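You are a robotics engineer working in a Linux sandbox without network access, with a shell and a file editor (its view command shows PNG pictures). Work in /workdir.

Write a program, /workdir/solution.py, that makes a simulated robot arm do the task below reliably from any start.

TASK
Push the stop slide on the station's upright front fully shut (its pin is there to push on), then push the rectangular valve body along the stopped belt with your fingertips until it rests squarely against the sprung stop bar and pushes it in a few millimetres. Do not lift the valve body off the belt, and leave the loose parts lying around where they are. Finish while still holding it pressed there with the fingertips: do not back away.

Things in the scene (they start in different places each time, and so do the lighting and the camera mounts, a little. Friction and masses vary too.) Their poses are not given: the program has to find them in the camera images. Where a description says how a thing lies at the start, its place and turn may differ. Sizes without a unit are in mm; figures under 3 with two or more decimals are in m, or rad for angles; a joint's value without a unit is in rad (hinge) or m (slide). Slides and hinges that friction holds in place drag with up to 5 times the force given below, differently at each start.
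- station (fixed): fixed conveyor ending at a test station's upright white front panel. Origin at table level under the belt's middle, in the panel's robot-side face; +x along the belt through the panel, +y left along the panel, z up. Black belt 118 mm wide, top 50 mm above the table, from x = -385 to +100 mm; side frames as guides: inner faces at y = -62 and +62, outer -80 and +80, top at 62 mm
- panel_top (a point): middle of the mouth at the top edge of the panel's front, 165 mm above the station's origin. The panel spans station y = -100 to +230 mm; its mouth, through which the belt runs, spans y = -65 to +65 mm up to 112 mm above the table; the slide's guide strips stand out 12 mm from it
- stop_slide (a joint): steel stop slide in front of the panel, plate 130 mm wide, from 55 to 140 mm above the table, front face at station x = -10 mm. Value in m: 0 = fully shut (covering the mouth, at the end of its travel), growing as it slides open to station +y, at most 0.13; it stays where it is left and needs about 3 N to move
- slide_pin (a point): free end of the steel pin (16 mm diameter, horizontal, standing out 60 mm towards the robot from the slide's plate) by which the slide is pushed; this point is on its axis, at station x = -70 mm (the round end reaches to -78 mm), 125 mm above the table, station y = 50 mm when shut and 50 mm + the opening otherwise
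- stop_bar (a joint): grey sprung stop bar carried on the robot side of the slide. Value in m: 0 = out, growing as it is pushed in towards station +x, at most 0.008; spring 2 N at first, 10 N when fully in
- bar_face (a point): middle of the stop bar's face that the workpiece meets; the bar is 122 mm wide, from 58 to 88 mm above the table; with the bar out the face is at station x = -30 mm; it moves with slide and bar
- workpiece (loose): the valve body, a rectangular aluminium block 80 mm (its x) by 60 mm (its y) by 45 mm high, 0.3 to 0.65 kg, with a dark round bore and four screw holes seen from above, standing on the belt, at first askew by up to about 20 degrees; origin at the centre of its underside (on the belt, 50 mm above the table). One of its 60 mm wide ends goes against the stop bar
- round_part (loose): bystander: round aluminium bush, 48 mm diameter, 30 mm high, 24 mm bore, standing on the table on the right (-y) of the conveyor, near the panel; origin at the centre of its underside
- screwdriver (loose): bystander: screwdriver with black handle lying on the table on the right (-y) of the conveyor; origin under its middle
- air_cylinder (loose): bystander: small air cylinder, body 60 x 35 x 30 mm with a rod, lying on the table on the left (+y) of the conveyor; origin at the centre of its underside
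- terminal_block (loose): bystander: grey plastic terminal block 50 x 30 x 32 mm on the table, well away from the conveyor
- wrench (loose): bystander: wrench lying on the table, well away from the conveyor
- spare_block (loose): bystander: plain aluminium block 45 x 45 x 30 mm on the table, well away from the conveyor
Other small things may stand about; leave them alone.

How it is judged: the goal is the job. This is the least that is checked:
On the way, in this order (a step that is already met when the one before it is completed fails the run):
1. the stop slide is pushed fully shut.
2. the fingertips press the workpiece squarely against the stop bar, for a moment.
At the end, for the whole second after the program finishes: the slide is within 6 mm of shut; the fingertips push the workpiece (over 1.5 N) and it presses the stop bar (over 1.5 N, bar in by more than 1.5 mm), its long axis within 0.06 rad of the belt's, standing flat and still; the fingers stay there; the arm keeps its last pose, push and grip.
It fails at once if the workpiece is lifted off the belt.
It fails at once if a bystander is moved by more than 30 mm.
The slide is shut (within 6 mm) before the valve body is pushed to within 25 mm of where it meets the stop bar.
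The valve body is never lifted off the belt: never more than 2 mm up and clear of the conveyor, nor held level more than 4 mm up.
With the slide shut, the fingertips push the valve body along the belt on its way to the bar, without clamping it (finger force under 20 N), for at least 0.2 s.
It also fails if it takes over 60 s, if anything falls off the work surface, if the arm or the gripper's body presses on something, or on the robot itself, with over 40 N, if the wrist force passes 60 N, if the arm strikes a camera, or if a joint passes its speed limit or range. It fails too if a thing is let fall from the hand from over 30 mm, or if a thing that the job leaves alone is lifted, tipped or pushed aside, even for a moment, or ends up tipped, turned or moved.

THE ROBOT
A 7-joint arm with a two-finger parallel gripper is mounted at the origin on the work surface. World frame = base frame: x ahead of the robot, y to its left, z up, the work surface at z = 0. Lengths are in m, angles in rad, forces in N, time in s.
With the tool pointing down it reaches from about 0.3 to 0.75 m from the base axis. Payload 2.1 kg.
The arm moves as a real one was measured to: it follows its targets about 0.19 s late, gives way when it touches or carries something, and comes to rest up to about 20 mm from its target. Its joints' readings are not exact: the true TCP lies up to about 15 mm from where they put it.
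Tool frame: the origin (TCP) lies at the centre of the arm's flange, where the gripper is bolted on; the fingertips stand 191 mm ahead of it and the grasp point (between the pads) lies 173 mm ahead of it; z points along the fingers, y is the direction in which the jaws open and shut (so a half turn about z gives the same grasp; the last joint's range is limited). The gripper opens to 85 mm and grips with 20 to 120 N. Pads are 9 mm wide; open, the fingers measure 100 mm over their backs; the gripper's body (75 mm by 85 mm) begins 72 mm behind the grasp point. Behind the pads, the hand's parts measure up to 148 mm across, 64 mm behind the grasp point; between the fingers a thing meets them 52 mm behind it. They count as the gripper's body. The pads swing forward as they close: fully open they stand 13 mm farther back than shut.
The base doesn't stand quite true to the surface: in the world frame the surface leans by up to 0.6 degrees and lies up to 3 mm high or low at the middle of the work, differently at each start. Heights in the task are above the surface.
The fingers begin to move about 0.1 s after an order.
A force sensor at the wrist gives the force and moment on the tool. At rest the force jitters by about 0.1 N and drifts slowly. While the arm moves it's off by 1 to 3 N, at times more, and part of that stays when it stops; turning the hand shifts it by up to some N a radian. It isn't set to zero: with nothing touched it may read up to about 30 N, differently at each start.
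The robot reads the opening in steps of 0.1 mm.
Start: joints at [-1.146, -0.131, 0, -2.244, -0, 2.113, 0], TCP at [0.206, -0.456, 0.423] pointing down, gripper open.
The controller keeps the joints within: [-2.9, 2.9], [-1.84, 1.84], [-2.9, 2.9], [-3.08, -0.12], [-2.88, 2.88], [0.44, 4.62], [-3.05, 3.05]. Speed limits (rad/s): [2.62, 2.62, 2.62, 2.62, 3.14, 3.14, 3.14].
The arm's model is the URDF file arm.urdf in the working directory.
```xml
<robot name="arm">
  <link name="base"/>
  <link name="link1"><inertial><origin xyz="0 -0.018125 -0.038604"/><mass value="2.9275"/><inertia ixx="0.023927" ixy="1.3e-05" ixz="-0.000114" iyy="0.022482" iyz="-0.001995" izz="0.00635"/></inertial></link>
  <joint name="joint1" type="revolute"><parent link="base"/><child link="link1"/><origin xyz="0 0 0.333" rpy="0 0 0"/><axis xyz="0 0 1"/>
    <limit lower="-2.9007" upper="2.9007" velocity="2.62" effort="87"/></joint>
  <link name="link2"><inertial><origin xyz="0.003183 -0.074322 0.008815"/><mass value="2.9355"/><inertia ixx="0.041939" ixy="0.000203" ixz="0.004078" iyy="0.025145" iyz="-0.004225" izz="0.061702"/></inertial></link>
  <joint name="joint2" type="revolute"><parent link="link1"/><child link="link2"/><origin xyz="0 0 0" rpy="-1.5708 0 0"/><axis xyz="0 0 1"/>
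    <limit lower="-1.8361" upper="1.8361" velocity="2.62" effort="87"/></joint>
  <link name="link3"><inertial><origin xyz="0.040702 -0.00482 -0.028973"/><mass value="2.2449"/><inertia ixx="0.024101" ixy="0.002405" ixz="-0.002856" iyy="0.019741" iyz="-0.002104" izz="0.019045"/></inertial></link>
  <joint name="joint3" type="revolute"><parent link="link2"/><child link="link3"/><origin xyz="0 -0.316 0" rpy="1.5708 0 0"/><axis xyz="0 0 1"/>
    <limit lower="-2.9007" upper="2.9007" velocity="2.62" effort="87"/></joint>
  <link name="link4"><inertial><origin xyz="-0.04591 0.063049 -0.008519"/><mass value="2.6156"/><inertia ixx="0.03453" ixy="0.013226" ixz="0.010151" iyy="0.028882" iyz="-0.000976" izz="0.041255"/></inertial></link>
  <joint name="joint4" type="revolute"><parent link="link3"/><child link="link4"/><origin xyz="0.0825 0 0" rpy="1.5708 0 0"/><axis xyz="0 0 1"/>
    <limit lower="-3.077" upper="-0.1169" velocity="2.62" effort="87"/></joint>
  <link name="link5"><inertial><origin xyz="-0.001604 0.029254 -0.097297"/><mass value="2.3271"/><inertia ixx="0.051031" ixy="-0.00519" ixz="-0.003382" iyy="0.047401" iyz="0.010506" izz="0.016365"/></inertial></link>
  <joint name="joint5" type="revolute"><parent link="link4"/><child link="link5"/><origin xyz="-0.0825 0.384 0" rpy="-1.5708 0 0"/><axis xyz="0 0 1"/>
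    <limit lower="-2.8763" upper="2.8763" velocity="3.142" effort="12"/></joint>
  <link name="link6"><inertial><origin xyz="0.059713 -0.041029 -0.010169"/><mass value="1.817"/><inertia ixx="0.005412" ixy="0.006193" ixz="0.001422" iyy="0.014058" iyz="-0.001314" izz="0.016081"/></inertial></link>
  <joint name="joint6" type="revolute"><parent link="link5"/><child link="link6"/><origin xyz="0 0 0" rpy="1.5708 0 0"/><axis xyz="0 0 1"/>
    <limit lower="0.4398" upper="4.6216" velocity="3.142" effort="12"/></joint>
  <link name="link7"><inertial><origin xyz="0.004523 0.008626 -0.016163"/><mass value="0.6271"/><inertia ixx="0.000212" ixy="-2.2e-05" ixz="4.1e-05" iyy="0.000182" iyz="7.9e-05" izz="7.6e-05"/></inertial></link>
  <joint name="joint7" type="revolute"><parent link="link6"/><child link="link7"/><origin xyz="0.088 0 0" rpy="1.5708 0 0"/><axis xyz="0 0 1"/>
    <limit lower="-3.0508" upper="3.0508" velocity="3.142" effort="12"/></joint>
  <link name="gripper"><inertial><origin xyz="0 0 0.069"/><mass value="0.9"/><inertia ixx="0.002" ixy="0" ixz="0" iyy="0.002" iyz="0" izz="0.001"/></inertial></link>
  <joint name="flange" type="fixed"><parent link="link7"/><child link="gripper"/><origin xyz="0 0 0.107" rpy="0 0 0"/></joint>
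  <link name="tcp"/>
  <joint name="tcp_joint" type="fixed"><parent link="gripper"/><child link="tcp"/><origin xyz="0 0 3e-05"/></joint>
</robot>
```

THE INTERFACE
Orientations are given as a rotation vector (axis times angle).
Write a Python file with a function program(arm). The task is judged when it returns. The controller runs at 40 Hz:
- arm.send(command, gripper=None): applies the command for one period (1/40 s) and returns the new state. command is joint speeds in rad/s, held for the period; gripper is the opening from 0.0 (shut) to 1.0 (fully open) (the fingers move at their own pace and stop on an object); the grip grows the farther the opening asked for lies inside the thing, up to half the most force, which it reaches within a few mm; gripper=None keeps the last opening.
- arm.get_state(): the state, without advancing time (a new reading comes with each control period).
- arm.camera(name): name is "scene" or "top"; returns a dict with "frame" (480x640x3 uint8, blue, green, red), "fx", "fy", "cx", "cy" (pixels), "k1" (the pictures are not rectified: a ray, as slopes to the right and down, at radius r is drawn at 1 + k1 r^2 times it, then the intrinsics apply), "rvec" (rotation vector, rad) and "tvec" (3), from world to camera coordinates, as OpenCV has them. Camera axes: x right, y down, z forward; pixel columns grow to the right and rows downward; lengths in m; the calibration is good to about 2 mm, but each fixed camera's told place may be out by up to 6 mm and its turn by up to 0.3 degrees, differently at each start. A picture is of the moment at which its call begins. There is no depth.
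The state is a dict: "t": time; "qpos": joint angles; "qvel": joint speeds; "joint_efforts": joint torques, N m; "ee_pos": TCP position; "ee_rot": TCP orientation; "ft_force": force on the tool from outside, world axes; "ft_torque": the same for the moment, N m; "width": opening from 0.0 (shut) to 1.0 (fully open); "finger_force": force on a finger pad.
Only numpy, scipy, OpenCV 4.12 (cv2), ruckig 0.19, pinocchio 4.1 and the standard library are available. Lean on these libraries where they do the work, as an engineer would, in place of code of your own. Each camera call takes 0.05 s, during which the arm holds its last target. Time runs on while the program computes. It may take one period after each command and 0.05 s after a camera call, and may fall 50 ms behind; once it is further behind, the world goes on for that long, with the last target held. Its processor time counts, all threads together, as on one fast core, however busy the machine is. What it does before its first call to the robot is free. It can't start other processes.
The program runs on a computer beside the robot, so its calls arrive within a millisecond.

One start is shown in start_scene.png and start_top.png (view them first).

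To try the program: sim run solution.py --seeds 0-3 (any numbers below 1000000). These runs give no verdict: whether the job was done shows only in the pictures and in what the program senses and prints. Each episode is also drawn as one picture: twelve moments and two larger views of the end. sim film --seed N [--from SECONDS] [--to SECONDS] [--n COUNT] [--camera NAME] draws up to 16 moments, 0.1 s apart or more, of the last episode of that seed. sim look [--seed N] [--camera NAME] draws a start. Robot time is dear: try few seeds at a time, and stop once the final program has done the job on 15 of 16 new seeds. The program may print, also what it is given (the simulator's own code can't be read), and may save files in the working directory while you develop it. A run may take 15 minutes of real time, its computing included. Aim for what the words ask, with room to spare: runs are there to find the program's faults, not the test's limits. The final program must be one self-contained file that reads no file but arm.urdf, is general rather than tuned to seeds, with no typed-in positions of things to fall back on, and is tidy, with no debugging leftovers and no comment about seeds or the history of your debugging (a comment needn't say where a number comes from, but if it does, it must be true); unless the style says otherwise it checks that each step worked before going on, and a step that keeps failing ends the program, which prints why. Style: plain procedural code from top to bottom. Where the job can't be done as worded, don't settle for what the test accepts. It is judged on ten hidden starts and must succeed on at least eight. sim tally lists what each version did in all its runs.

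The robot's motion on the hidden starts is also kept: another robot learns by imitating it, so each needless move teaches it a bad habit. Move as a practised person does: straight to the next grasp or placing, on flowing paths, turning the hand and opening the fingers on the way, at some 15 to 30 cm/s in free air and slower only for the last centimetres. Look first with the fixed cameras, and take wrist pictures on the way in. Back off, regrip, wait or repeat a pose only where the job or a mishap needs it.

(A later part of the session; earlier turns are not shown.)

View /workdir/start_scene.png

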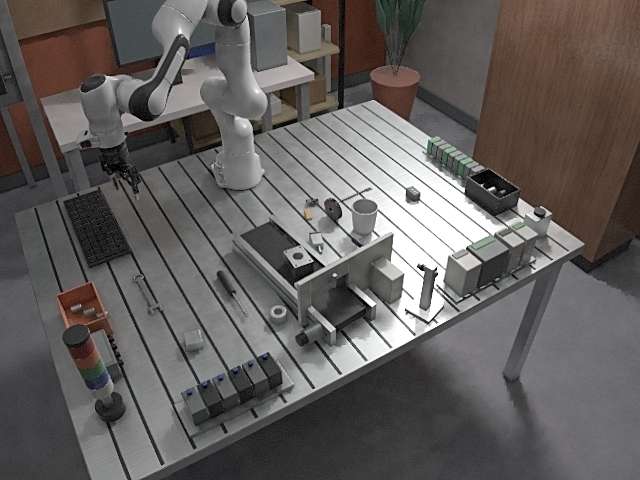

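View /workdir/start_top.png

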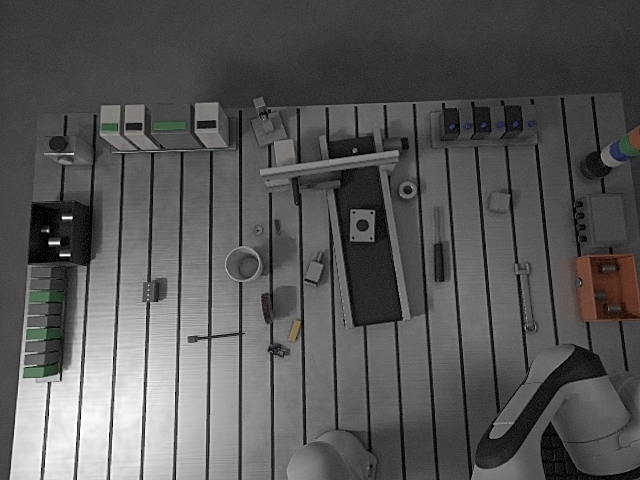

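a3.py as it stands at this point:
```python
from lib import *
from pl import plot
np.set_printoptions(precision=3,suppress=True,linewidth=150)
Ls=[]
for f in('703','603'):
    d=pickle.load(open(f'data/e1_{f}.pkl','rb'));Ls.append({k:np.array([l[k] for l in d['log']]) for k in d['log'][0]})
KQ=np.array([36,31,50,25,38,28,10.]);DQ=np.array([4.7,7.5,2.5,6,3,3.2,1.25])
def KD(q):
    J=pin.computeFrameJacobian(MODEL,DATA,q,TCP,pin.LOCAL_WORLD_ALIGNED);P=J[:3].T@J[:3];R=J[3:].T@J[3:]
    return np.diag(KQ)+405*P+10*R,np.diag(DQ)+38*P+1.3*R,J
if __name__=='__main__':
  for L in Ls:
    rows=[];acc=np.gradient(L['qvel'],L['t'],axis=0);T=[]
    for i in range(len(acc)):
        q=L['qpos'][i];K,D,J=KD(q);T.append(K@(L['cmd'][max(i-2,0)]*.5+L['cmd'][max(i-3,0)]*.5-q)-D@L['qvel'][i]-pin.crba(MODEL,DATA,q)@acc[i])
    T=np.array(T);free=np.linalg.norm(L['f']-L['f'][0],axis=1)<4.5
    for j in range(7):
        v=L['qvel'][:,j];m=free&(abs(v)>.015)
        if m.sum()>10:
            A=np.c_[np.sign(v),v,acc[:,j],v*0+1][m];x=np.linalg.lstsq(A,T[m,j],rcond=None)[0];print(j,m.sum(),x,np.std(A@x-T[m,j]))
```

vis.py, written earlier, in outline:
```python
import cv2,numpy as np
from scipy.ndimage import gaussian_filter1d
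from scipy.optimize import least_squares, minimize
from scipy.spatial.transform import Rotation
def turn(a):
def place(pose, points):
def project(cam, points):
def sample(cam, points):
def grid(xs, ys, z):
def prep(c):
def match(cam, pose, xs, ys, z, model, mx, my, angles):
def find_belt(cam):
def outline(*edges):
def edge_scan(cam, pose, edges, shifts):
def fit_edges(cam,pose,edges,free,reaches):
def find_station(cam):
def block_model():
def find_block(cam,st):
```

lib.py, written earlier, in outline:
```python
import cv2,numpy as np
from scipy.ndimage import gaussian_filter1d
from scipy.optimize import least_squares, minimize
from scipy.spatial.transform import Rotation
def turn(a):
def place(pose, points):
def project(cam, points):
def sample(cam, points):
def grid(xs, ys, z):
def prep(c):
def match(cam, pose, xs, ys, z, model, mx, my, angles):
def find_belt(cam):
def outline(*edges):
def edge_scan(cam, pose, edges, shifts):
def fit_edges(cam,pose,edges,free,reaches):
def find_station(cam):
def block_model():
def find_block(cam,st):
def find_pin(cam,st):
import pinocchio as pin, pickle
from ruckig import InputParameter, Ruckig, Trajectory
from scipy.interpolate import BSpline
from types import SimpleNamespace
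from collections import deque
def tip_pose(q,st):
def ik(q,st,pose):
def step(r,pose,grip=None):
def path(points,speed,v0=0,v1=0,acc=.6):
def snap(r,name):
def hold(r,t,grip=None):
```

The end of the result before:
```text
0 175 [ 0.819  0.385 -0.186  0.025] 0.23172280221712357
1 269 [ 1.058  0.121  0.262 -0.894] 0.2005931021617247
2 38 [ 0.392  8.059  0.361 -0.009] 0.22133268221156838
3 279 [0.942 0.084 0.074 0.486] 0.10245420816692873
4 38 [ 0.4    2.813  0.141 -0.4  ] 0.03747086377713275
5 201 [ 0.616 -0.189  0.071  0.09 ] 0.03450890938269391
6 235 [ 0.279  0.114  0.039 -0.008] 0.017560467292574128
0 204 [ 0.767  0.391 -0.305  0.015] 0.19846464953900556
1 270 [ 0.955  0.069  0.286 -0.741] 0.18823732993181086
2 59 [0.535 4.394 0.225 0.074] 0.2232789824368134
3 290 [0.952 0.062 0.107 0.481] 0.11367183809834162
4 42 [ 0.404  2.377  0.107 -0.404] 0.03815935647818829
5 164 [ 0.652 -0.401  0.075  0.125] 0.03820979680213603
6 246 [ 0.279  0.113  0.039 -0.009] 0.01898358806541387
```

```bash
cd /workdir; cat > a4.py <<'E'
from a3 import *
FC=np.array([.8,1,.7,.95,.8,.62,.28]);OFF=np.array([0,-.85,0,.48,0,.1,0]);ARM=np.array([.1,.26,.25,.1,.1,.075,.04])
def route(start,legs,sig=4):
    pts=np.array([start]+[p for p,_ in legs]);d=np.linalg.norm(np.diff(pts,axis=0)*[1,1,1,.15],axis=1)
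    t=np.r_[0,np.cumsum(d/[v for _,v in legs])];tt=np.arange(-3*sig*DT,t[-1]+3*sig*DT+.8,DT)
    return gaussian_filter1d(np.array([np.interp(tt,t,c) for c in pts.T]).T,sig,axis=0,mode='nearest',truncate=3)
st=np.array([.7,-.046,0,-.19]);q0=Ls[0]['qpos'][0]
P=route(tip_pose(q0,st),[([-.05,.175,.19,0],.28),([-.05,.175,.105,0],.15),([-.05,.07,.105,0],.08),([-.09,.07,.15,0],.15),([-.22,0,.125,.3],.2),([-.22,0,.07,.3],.12),([-.18,0,.07,0],.06),([-.11,0,.07,0],.05)])
refs=[];q=q0
for p in P:q=ik(q,st,p);refs.append(q)
refs=np.array(refs);rows=[]
for kp,ki,n,lead,al in[(0,0,7,0,1),(1,3,7,0,.5),(1.5,4,7,0,.5),(2,5,7,0,.6),(1.5,4,3,1,.5),(1,4,3,1,.5)]:
    q=q0.copy();v=np.zeros(7);cm=[q0]*4;I=np.zeros(7);ef=np.zeros(7);E=[];V=[]
    for i in range(len(refs)):
        K,D,J=KD(q);e=refs[max(i-n,0)]-q;I+=ki*DT*e;ef+=al*(e-ef)
        c=refs[i]+kp*ef+I+lead*np.linalg.solve(K,D@(refs[i]-refs[max(i-1,0)])/DT);V.append((c-cm[-1])/DT);cm.append(c)
        M=pin.crba(MODEL,DATA,q)+np.diag(ARM);Mi=np.linalg.inv(M)
        for k in range(10):
            a=k/10;tg=cm[-4]*(1-a)+cm[-3]*a
            v=v+Mi@(K@(tg-q)-D@v-OFF)*DT/10;fr=np.zeros(7)
            for _ in range(3):
                for j in range(7):
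                    nw=np.clip(fr[j]-v[j]/Mi[j,j],-FC[j]*DT/10,FC[j]*DT/10);v=v+Mi[:,j]*(nw-fr[j]);fr[j]=nw
            q=q+v*DT/10
        E.append((tip_pose(q,st)-P[max(i-n+1,0)])[:3]*1e3)
    rows.append((str((kp,ki,n,lead)),np.arange(len(E))*DT,E))
    if kp==1.5:rows.append(('v',np.arange(len(E))*DT,V))
plot(rows)
E
python3 a4.py
```

View /workdir/p.png

```bash
cd /workdir; mkdir -p looks; seq 100 179 | xargs -P1 -I{} sh -c 'p=$(sim look --seed {} --camera top | sed "s/picture: //"); mv $p looks/{}.png'; for i in $(seq 1 40); do mv pics/look_$i.png looks/$((i+5)).png; done; ls looks | wc -l
```

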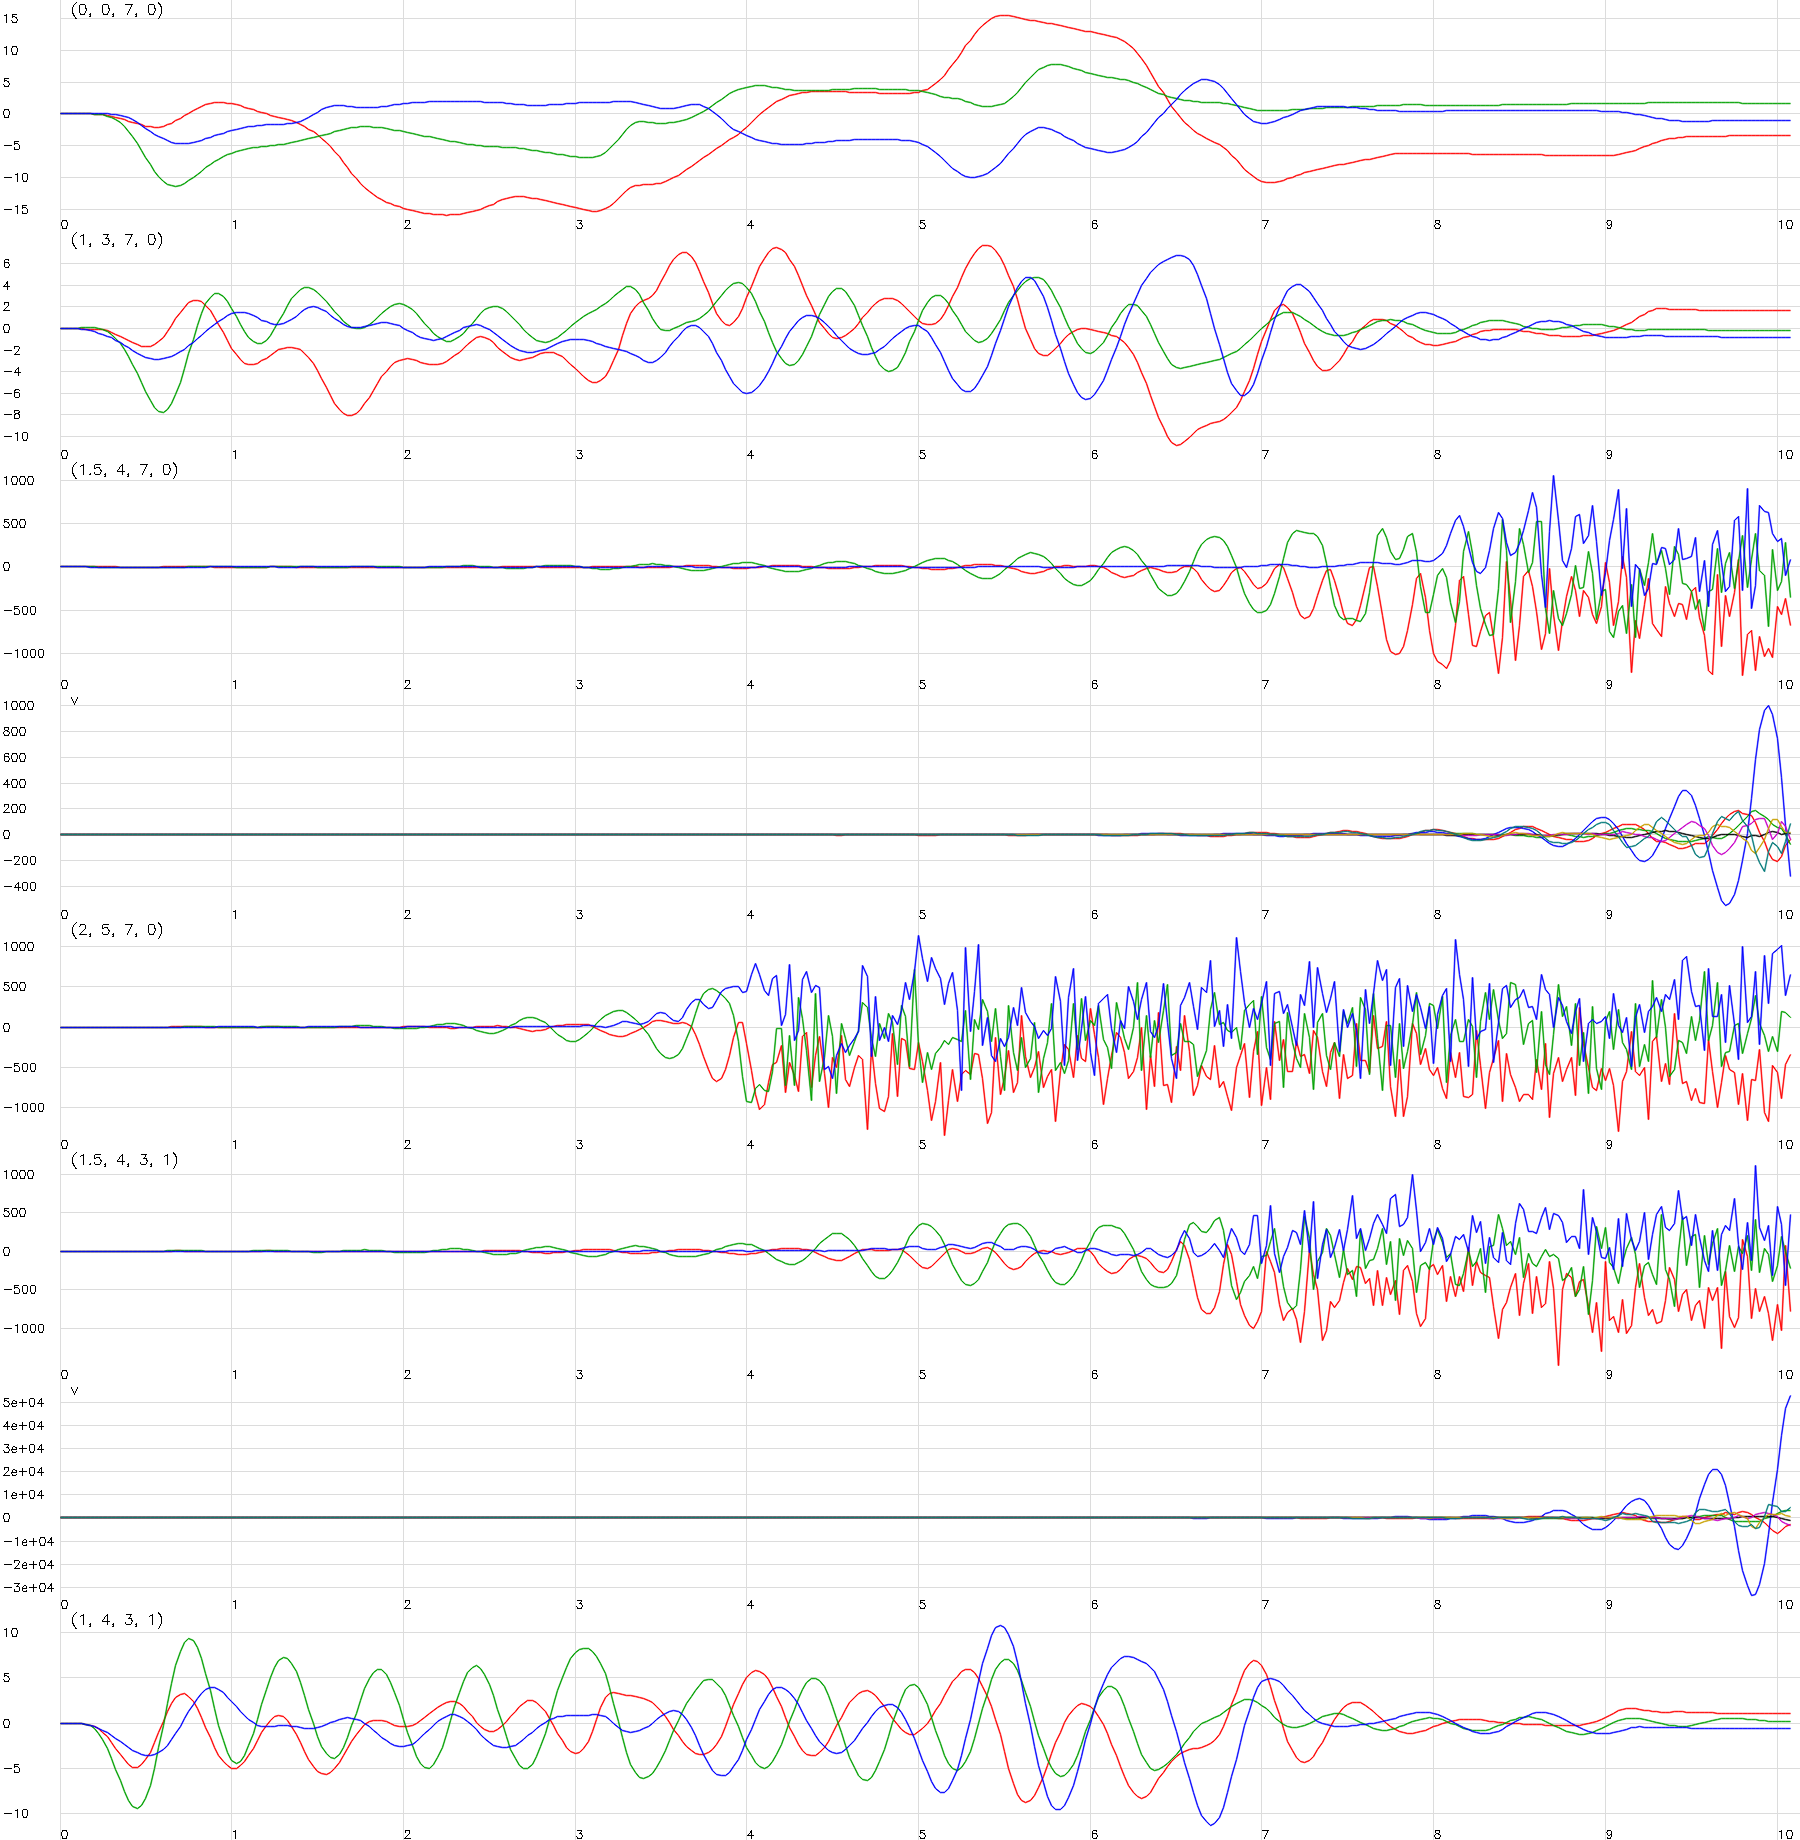

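```text
120
```

```bash
cd /workdir; python3 - <<'E'
s=open('a4.py').read()
a=s.index('for kp,ki');b=s.index('        M=pin.crba')
s=s[:a]+'''for kp,ki,n,mi,fr_ in[(0,0,3,0,0),(0,2,3,0,0),(0,2,3,0,.9),(0,2,3,1,.9),(.3,2,3,1,.9),(0,2.5,4,0,.9)]:
    q=q0.copy();v=np.zeros(7);cm=[q0]*4;I=np.zeros(7);ff=np.zeros(7);E=[];V=[]
    for i in range(len(refs)):
        K,D,J=KD(q);e=refs[max(i-n,0)]-q;I+=ki*DT*e
        vr=(refs[i]-refs[max(i-1,0)])/DT;ar=(vr-(refs[max(i-1,0)]-refs[max(i-2,0)])/DT)/DT
        ff+=.4*(fr_*FC*np.tanh(vr/.02)-ff)
        c=refs[i]+kp*e+I+np.linalg.solve(K,D@vr+ff+mi*pin.crba(MODEL,DATA,q)@ar);V.append((c-cm[-1])/DT);cm.append(c)
'''+s[b:].replace('(kp,ki,n,lead)','(kp,ki,n,mi,fr_)').replace('if kp==1.5','if kp==0 and fr_ and n==3')
open('a4.py','w').write(s)
E
python3 a4.py
cat > v3.py <<'E'
from vis import *
import pickle,glob
from scipy.ndimage import maximum_filter1d
c0=pickle.load(open(sorted(glob.glob('data/g_*'))[0],'rb'))['top'][0]
R=[]
for f in sorted(glob.glob('looks/*.png'),key=lambda f:int(f[6:-4])):
    best=None
    for dz in(-.024,-.012,0,.012,.024):
        c=prep(dict(c0,frame=cv2.imread(f),tvec=c0['tvec']+[0,0,dz]))
        st,res,s,s2=find_station(c)
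        if best is None or s>best[0]:best=(s,c,st,dz)
    s,c,st,dz=best;b,bs,_=find_block(c,st);p=find_pin(c,st)
    R.append([int(f[6:-4]),s,*st[[0,1,3]],b[0]*1e3,b[1]*1e3,np.degrees(b[3]),bs,*p,dz])
R=np.array(R);np.save('data/looks.npy',R);np.set_printoptions(precision=2,suppress=True,linewidth=150,threshold=9999)
print(R.min(0),R.max(0),sep='\n');print(R[abs(R[:,7])>22]);print(R[(R[:,10]-R[:,11]<.2)|(R[:,1]<.7)]);print(np.sort(R[:,5]).round())
E
python3 v3.py
```

View /workdir/p.png

```text
[   6.      0.53    0.61   -0.21   -0.19 -245.75  -16.4   -92.39    0.34    0.05    0.39    0.28   -0.02]
[179.     0.96   0.74   0.16   0.23 -71.27  12.34  87.45   0.89   0.18   1.     0.62   0.02]
[[   9.      0.96    0.62    0.07    0.15 -103.7     2.4   -74.71    0.87    0.15    0.91    0.37    0.  ]
 [  11.      0.93    0.61   -0.14   -0.17 -154.62   -0.6    35.48    0.87    0.13    0.93    0.39    0.  ]
 [  29.      0.63    0.68   -0.04   -0.06 -206.5     0.07   77.98    0.87    0.15    0.45    0.4    -0.01]
 [  30.      0.92    0.65   -0.04    0.08 -132.42   -5.21   87.45    0.84    0.14    0.84    0.37   -0.02]
 [  31.      0.93    0.64   -0.11   -0.02 -114.93    1.24   22.4     0.83    0.16    0.94    0.41    0.  ]
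 [  34.      0.86    0.63    0.05    0.06 -122.16    5.02  -89.      0.87    0.14    0.99    0.42    0.  ]
 [ 113.      0.92    0.64   -0.18    0.06 -118.92    5.87  -92.39    0.84    0.13    0.89    0.35    0.  ]
 [ 119.      0.66    0.66   -0.05   -0.13 -140.65    2.75  -72.42    0.84    0.13    0.79    0.46   -0.01]
 [ 143.      0.64    0.65    0.01    0.09 -132.6     0.34   37.19    0.85    0.16    0.93    0.4    -0.02]
 [ 144.      0.78    0.7    -0.08   -0.13 -152.67    1.35   32.5     0.86    0.17    0.91    0.33   -0.02]
 [ 148.      0.95    0.64    0.04    0.11 -183.2    -4.24  -78.85    0.84    0.17    0.83    0.35   -0.01]
 [ 164.      0.61    0.68    0.02   -0.12 -115.69   -4.58  -89.42    0.87    0.15    0.98    0.43    0.01]
 [ 165.      0.81    0.7     0.01    0.17  -71.27    0.76  -77.77    0.73    0.12    0.98    0.4    -0.01]
 [ 170.      0.83    0.65    0.11    0.19 -146.25    0.15   25.24    0.86    0.15    0.96    0.55   -0.01]]
[[   6.      0.69    0.66   -0.08   -0.05 -126.2    -1.37    3.69    0.88    0.13    0.88    0.4    -0.02]
 [   8.      0.65    0.68    0.12    0.11 -130.39   -4.15   -5.33    0.88    0.13    0.99    0.49   -0.02]
 [  10.      0.66    0.74   -0.06   -0.15 -152.1    -9.44   13.46    0.86    0.13    0.81    0.39    0.01]
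 [  13.      0.6     0.72    0.04   -0.07 -172.54   10.97  -20.      0.88    0.15    0.87    0.6     0.  ]
 [  14.      0.61    0.65    0.05    0.14 -145.01    0.92    8.43    0.84    0.16    0.98    0.47    0.  ]
 [  16.      0.92    0.62   -0.05   -0.03 -150.32    6.55   -5.26    0.87    0.16    0.46    0.4     0.  ]
 [  17.      0.61    0.68   -0.17   -0.06 -165.93   -2.      3.99    0.88    0.18    0.86    0.44   -0.01]
 [  18.      0.62    0.72    0.     -0.17 -128.65    1.51    2.91    0.83    0.17    0.57    0.53    0.01]
 [  20.      0.62    0.64    0.      0.03 -187.74   -3.6   -19.68    0.89    0.14    0.99    0.62    0.01]
 [  22.      0.63    0.68   -0.18    0.08 -127.43    2.69  -18.13    0.82    0.15    0.6     0.35    0.  ]
 [  23.      0.66    0.73    0.     -0.16 -144.04    7.89  -11.51    0.87    0.17    1.      0.46    0.01]
 [  26.      0.58    0.7    -0.12    0.07 -135.89    1.88  -13.5     0.87    0.14    0.75    0.38    0.01]
 [  27.      0.69    0.7    -0.03   -0.07 -178.76   -8.04    5.51    0.89    0.13    0.4     0.37    0.  ]
 [  29.      0.63    0.68   -0.04   -0.06 -206.5     0.07   77.98    0.87    0.15    0.45    0.4    -0.01]
 [  32.      0.66    0.7    -0.02   -0.03 -124.55   -7.68  -11.98    0.86    0.15    0.95    0.43   -0.01]
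 [  33.      0.63    0.72   -0.02   -0.11 -147.18   -3.06    1.49    0.86    0.17    0.94    0.44   -0.02]
 [  36.      0.69    0.71   -0.13   -0.04 -153.32    3.2    -4.17    0.85    0.16    0.91    0.37   -0.02]
 [  38.      0.74    0.69   -0.15    0.05 -128.87  -10.2     0.1     0.87    0.13    0.48    0.32   -0.01]
 [  42.      0.81    0.71   -0.08    0.07 -168.91    5.89   18.69    0.86    0.17    0.54    0.35   -0.02]
 [  43.      0.58    0.66   -0.09    0.14 -113.     -3.44  -14.82    0.77    0.09    0.49    0.46    0.02]
 [ 100.      0.62    0.72    0.02   -0.14 -127.74    2.78   16.39    0.86    0.12    0.55    0.4     0.  ]
 [ 101.      0.6     0.72   -0.07    0.04 -121.97    1.21   17.42    0.83    0.15    0.89    0.33   -0.02]
 [ 103.      0.53    0.64   -0.14    0.17 -159.81    2.6    11.62    0.84    0.14    0.75    0.44   -0.01]
 [ 104.      0.59    0.69   -0.     -0.14 -158.39    5.69   -3.68    0.88    0.16    1.      0.37   -0.01]
 [ 114.      0.59    0.61   -0.21    0.08 -147.52    4.03    0.44    0.86    0.12    0.45    0.36   -0.01]
 [ 115.      0.56    0.67   -0.03    0.16 -132.62    0.51   -5.02    0.8     0.05    0.58    0.48    0.02]
 [ 116.      0.55    0.63    0.09    0.22 -152.77    2.48    1.64    0.88    0.16    0.82    0.4    -0.01]
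 [ 118.      0.6     0.74    0.04   -0.07 -151.3   -11.03   16.99    0.82    0.16    0.78    0.39    0.  ]
 [ 119.      0.66    0.66   -0.05   -0.13 -140.65    2.75  -72.42    0.84    0.13    0.79    0.46   -0.01]
 [ 122.      0.69    0.73   -0.07   -0.08 -133.85    0.66  -16.98    0.87    0.15    0.95    0.39    0.  ]
 [ 125.      0.57    0.74   -0.02   -0.09 -171.99    6.87   14.6     0.88    0.17    0.95    0.31   -0.01]
 [ 126.      0.62    0.73    0.      0.22 -131.9     0.88   19.94    0.86    0.14    0.59    0.28    0.01]
 [ 131.      0.58    0.72   -0.02   -0.14 -171.29   12.34    3.19    0.84    0.15    0.85    0.36   -0.01]
 [ 136.      0.65    0.67   -0.01   -0.03 -136.05   -0.32  -11.52    0.87    0.14    0.39    0.29    0.  ]
 [ 139.      0.6     0.7    -0.01   -0.18 -129.14  -11.34  -11.14    0.88    0.14    0.92    0.4     0.01]
 [ 140.      0.58    0.71    0.02   -0.09 -147.37    0.24  -11.56    0.87    0.17    1.      0.53   -0.01]
 [ 142.      0.58    0.69    0.02    0.21 -207.1    -5.53    6.6     0.87    0.13    0.53    0.36   -0.02]
 [ 143.      0.64    0.65    0.01    0.09 -132.6     0.34   37.19    0.85    0.16    0.93    0.4    -0.02]
 [ 150.      0.63    0.67    0.06   -0.07 -111.81  -16.4     9.68    0.34    0.17    1.      0.49   -0.02]
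 [ 151.      0.65    0.7    -0.12    0.06 -153.99    5.4     4.95    0.88    0.13    0.71    0.38    0.01]
 [ 152.      0.63    0.68   -0.14    0.05 -147.91    7.91   -4.8     0.89    0.15    0.99    0.34   -0.01]
 [ 160.      0.62    0.67   -0.08    0.04 -146.68    5.4    21.22    0.81    0.18    0.75    0.5     0.01]
 [ 163.      0.6     0.72   -0.1     0.15 -131.36    2.59    9.02    0.83    0.15    0.59    0.41    0.01]
 [ 164.      0.61    0.68    0.02   -0.12 -115.69   -4.58  -89.42    0.87    0.15    0.98    0.43    0.01]
 [ 171.      0.63    0.68    0.05   -0.06 -164.46    0.28   -0.38    0.89    0.13    0.99    0.38   -0.02]
 [ 175.      0.58    0.73   -0.01   -0.14 -172.91   -4.1   -11.29    0.86    0.16    0.97    0.33    0.01]
 [ 178.      0.56    0.7    -0.01    0.12 -161.44    3.45    9.64    0.86    0.15    0.89    0.44    0.  ]]
[-246. -229. -207. -206. -202. -188. -183. -181. -181. -179. -179. -174. -173. -173. -172. -172. -172. -171. -169. -168. -167. -167. -166. -165.
 -165. -165. -164. -164. -163. -163. -163. -161. -160. -160. -160. -159. -159. -159. -159. -159. -158. -158. -157. -157. -156. -155. -154. -153.
 -153. -153. -152. -152. -152. -151. -151. -150. -149. -148. -148. -148. -147. -147. -147. -146. -146. -145. -145. -145. -145. -145. -144. -144.
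 -141. -140. -140. -138. -138. -137. -137. -137. -136. -136. -136. -135. -135. -135. -135. -134. -134. -133. -133. -133. -132. -132. -131. -131.
 -130. -130. -129. -129. -129. -128. -128. -127. -126. -125. -125. -122. -122. -119. -117. -116. -115. -113. -112. -111. -107. -104.  -99.  -71.]
```

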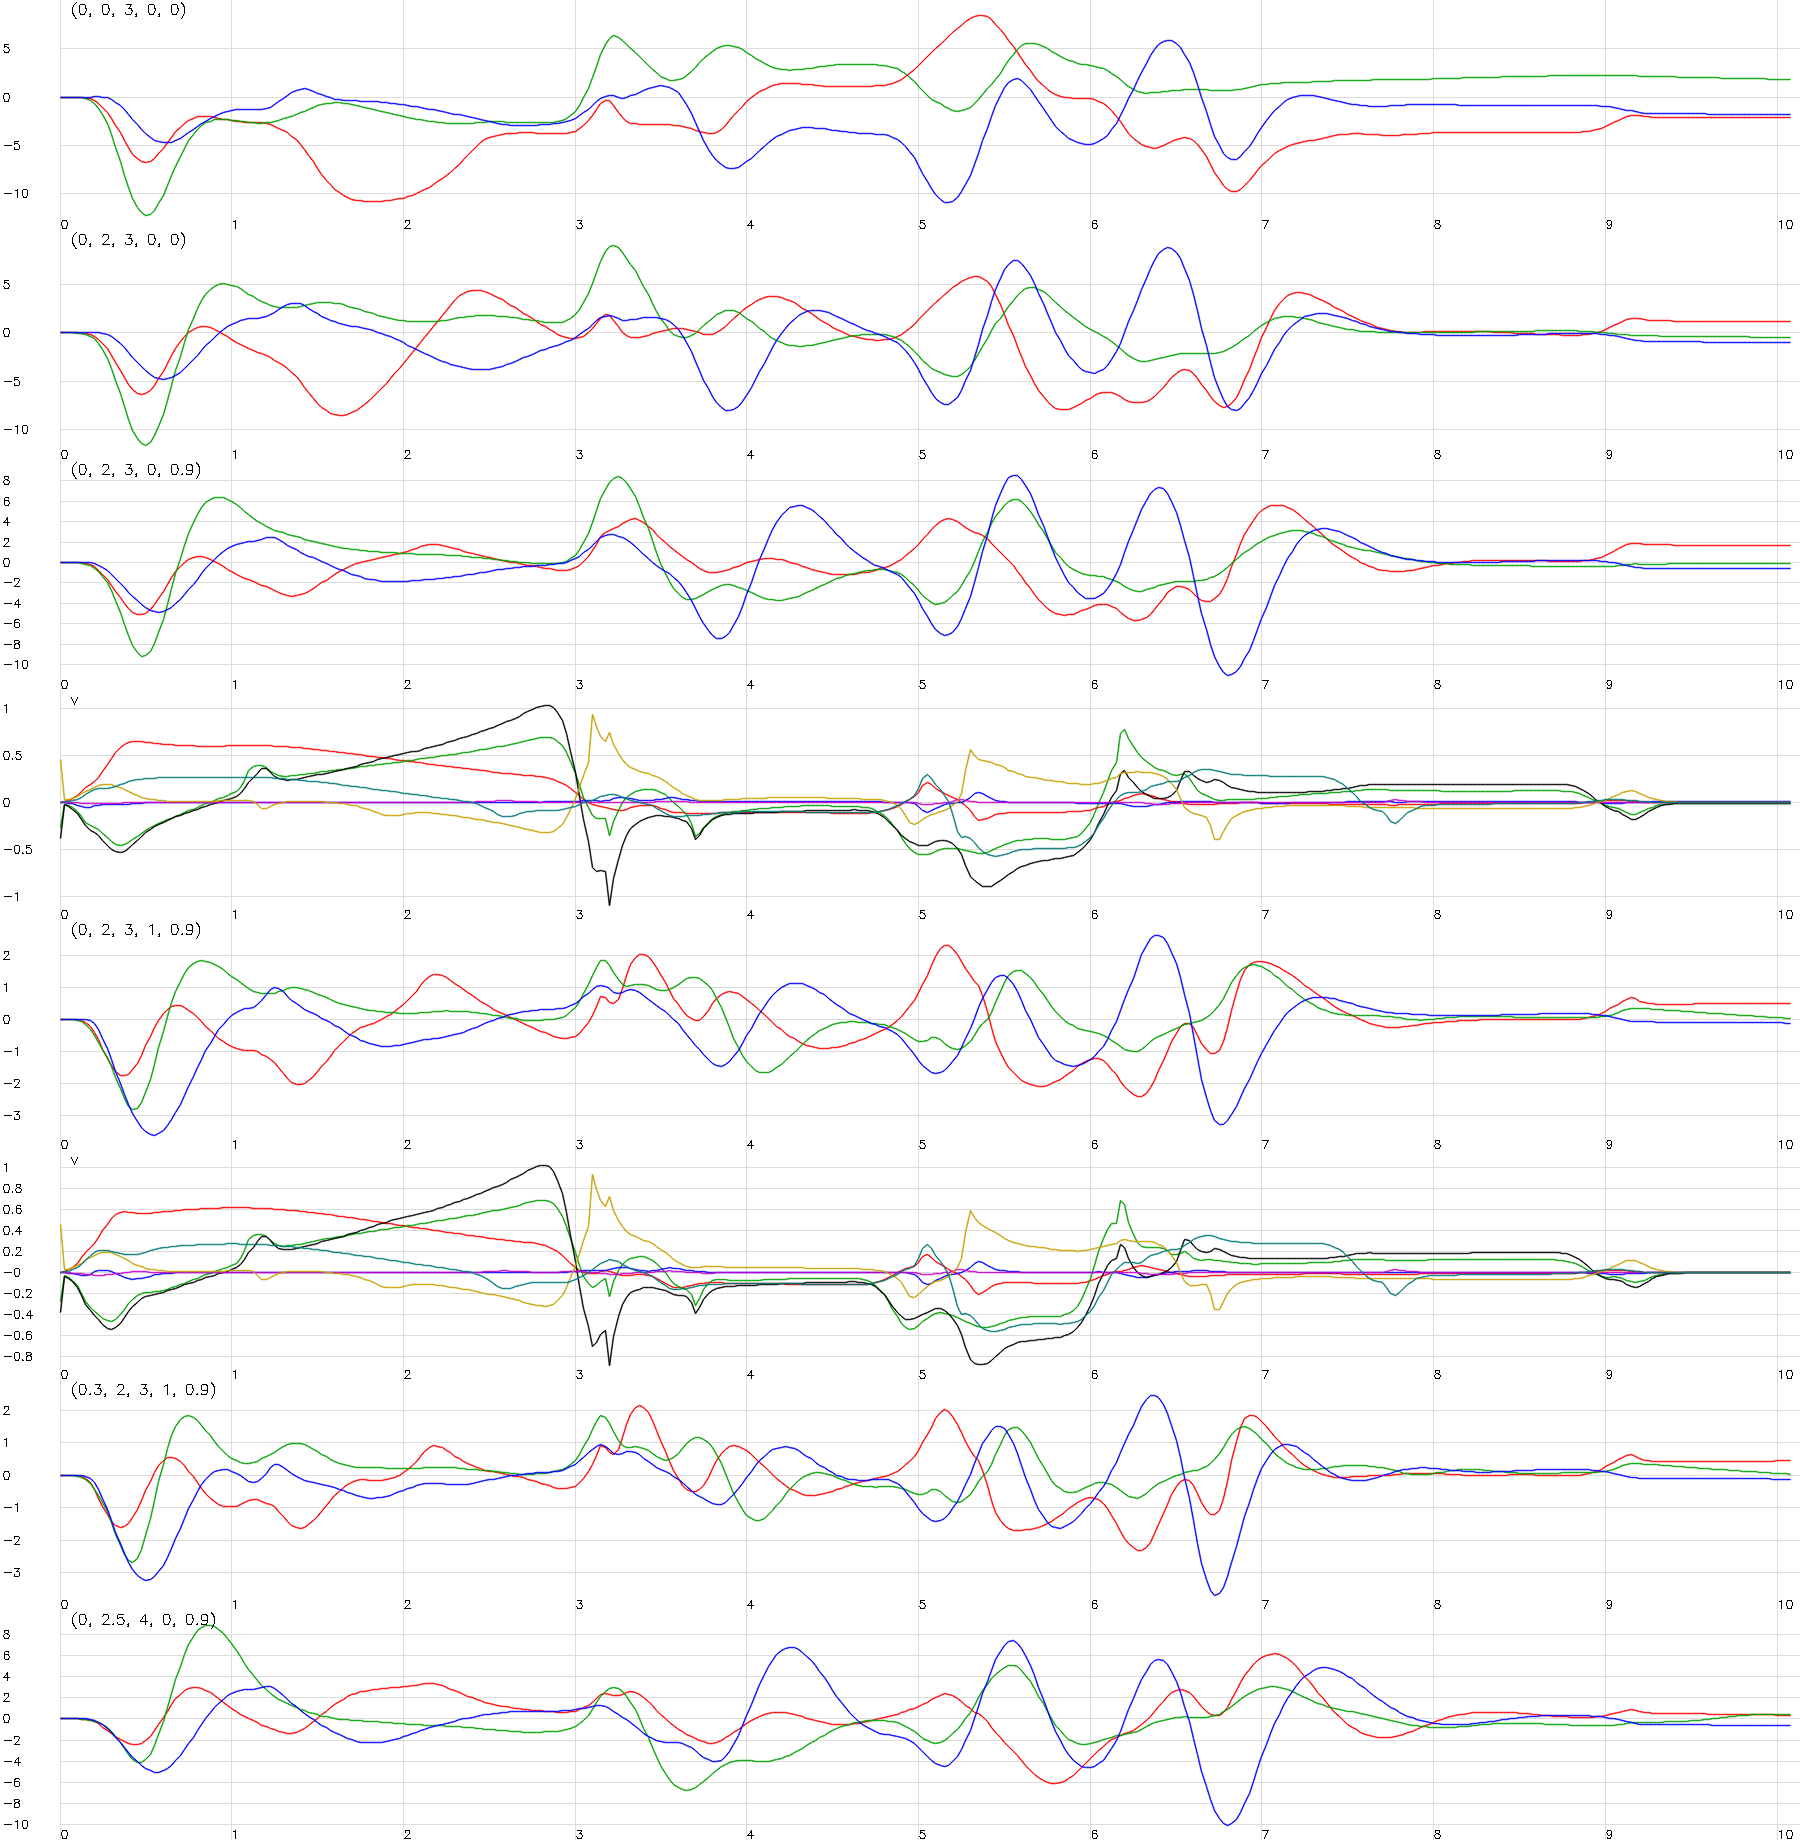

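```bash
cd /workdir; python3 -c "
import cv2,numpy as np
ims=[]
for i in (165,150,115,43,16,27,29,18,114,136,9,164):
    im=cv2.imread(f'looks/{i}.png');
    im=cv2.resize(im[120:300,220:460],None,fx=2,fy=2,interpolation=cv2.INTER_CUBIC);cv2.putText(im,str(i),(3,20),0,.7,(0,255,255),2);ims.append(im)
cv2.imwrite('m.png',np.vstack([np.hstack(ims[i*4:i*4+4]) for i in range(3)]))"
```

View /workdir/m.png

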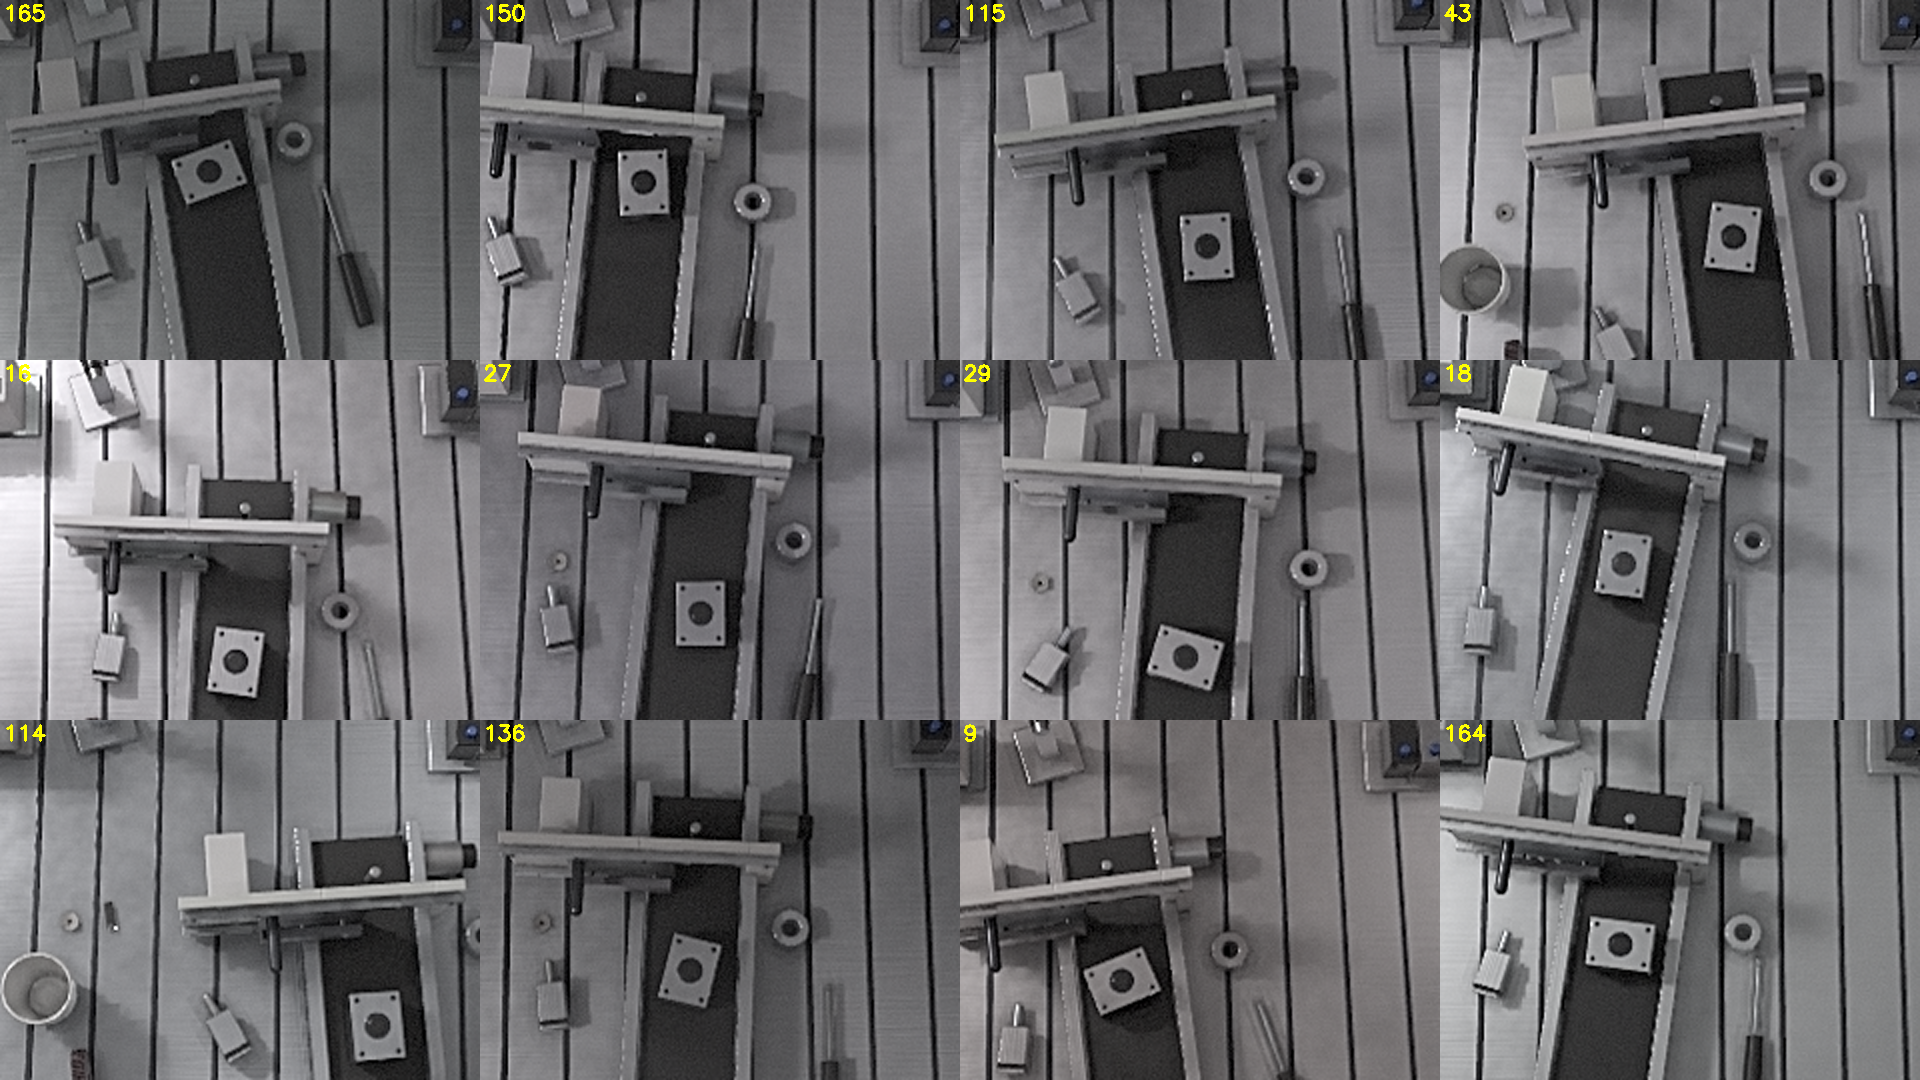

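```bash
cd /workdir; cat > a5.py <<'E'
from lib import *
import glob
np.set_printoptions(precision=2,suppress=True,linewidth=150)
def across_view(cam,point,reach,step):
    R=cv2.Rodrigues(cam['rvec'])[0];r=np.arange(-reach,reach+1e-9,step)
    return grid(r,r,0).reshape(-1,3)@R
SC=outline(((-.37,-RAIL_Y,RAIL_Z),(-.06,-RAIL_Y,RAIL_Z),(0,-1,0)),((0,-.095,PANEL_Z),(0,.0,PANEL_Z),(1,0,0)),((-.38,-.05,.05),(-.38,.05,.05),(-1,0,0)))
SC2=outline(((-.37,-RAIL_Y,RAIL_Z),(-.06,-RAIL_Y,RAIL_Z),(0,-1,0)),((0,-.095,PANEL_Z),(0,.0,PANEL_Z),(1,0,0)))
def reg(sc,st,E):
    sh=across_view(sc,0,.03,.002);s=edge_scan(sc,st,E,sh@turn(st[3]));p=st+np.r_[sh[s.argmax()],0]
    R=cv2.Rodrigues(sc['rvec'])[0];p,res=fit_edges(sc,p,E,np.c_[R[:2],[0,0]],(.005,.004));return p-st,s.max()
if __name__=='__main__':
  ims=[]
  for f in sorted(glob.glob('data/g_*')):
    d=pickle.load(open(f,'rb'));top=prep(d['top'][0]);sc=prep(d['scene'][0]);st=find_station(top)[0];b=find_block(top,st)[0]
    R=cv2.Rodrigues(sc['rvec'])[0]
    bw=np.r_[place(st,b[:3]),st[3]+b[3]]
    o=[reg(sc,st,SC),reg(sc,st,SC2),reg(sc,bw,BLOCK_EDGES)]
    print(*[(R@a[:3]*1e3)[:2].round(1).tolist()+[round(float(s),2)] for a,s in o])
    st2=st+o[1][0];print('  ',find_block(sc,st2)[0]*[1e3,1e3,1e3,57.3],find_block(sc,st2)[1],b*[1e3,1e3,1e3,57.3])
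    u=project(sc,place(st,[-.15,0,.08]));k=4;M=np.array([[k,0,320-k*u[0]],[0,k,300-k*u[1]]]);im=cv2.warpAffine(sc['frame'],M,(640,600),flags=cv2.INTER_CUBIC)
    for v in np.vstack([project(sc,place(st2,SC[0])),project(sc,place(bw+o[1][0],BLOCK_EDGES[0]))])[::2]:cv2.circle(im,tuple((M@np.r_[v,1]).round().astype(int)),1,(0,0,255),-1)
    ims.append(im)
  cv2.imwrite('m.png',np.vstack([np.hstack(ims[:3]),np.hstack(ims[3:])]))
E
python3 a5.py
```

View /workdir/m.png

```text
[-0.6, -6.2, 0.7] [-1.2, -7.1, 0.86] [0.7, -4.8, 0.88]
   [-150.42   -0.81    0.    -87.78] 0.8215007781982422 [-154.48   -1.18    0.    -88.89]
[-3.7, 7.6, 0.87] [-4.1, 7.3, 0.94] [-3.9, 8.3, 0.77]
   [-209.65   21.75    0.     81.73] 0.22006115317344666 [-160.16   -2.67    0.     -3.82]
[-3.6, -14.8, 0.82] [-4.0, -15.6, 0.89] [-3.0, -14.6, 0.94]
   [-133.74    9.53    0.      8.86] 0.8290938138961792 [-135.56    9.09    0.      9.2 ]
[-1.4, 0.7, 0.72] [-1.2, 0.9, 0.9] [1.2, 4.4, 0.95]
   [-165.21   -1.75    0.    -13.27] 0.8031948804855347 [-170.92   -1.18    0.    -13.68]
[-1.5, -6.2, 0.79] [-1.8, -6.6, 0.82] [-0.2, -6.4, 0.92]
   [-144.26   -2.21    0.    -12.26] 0.8467815518379211 [-145.09   -3.63    0.    -13.28]
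[-5.6, 0.7, 0.84] [-5.9, 0.3, 0.93] [-4.5, 0.7, 0.92]
   [-171.61   -2.72    0.    -18.09] 0.7957916855812073 [-172.79   -3.64    0.    -18.59]
```

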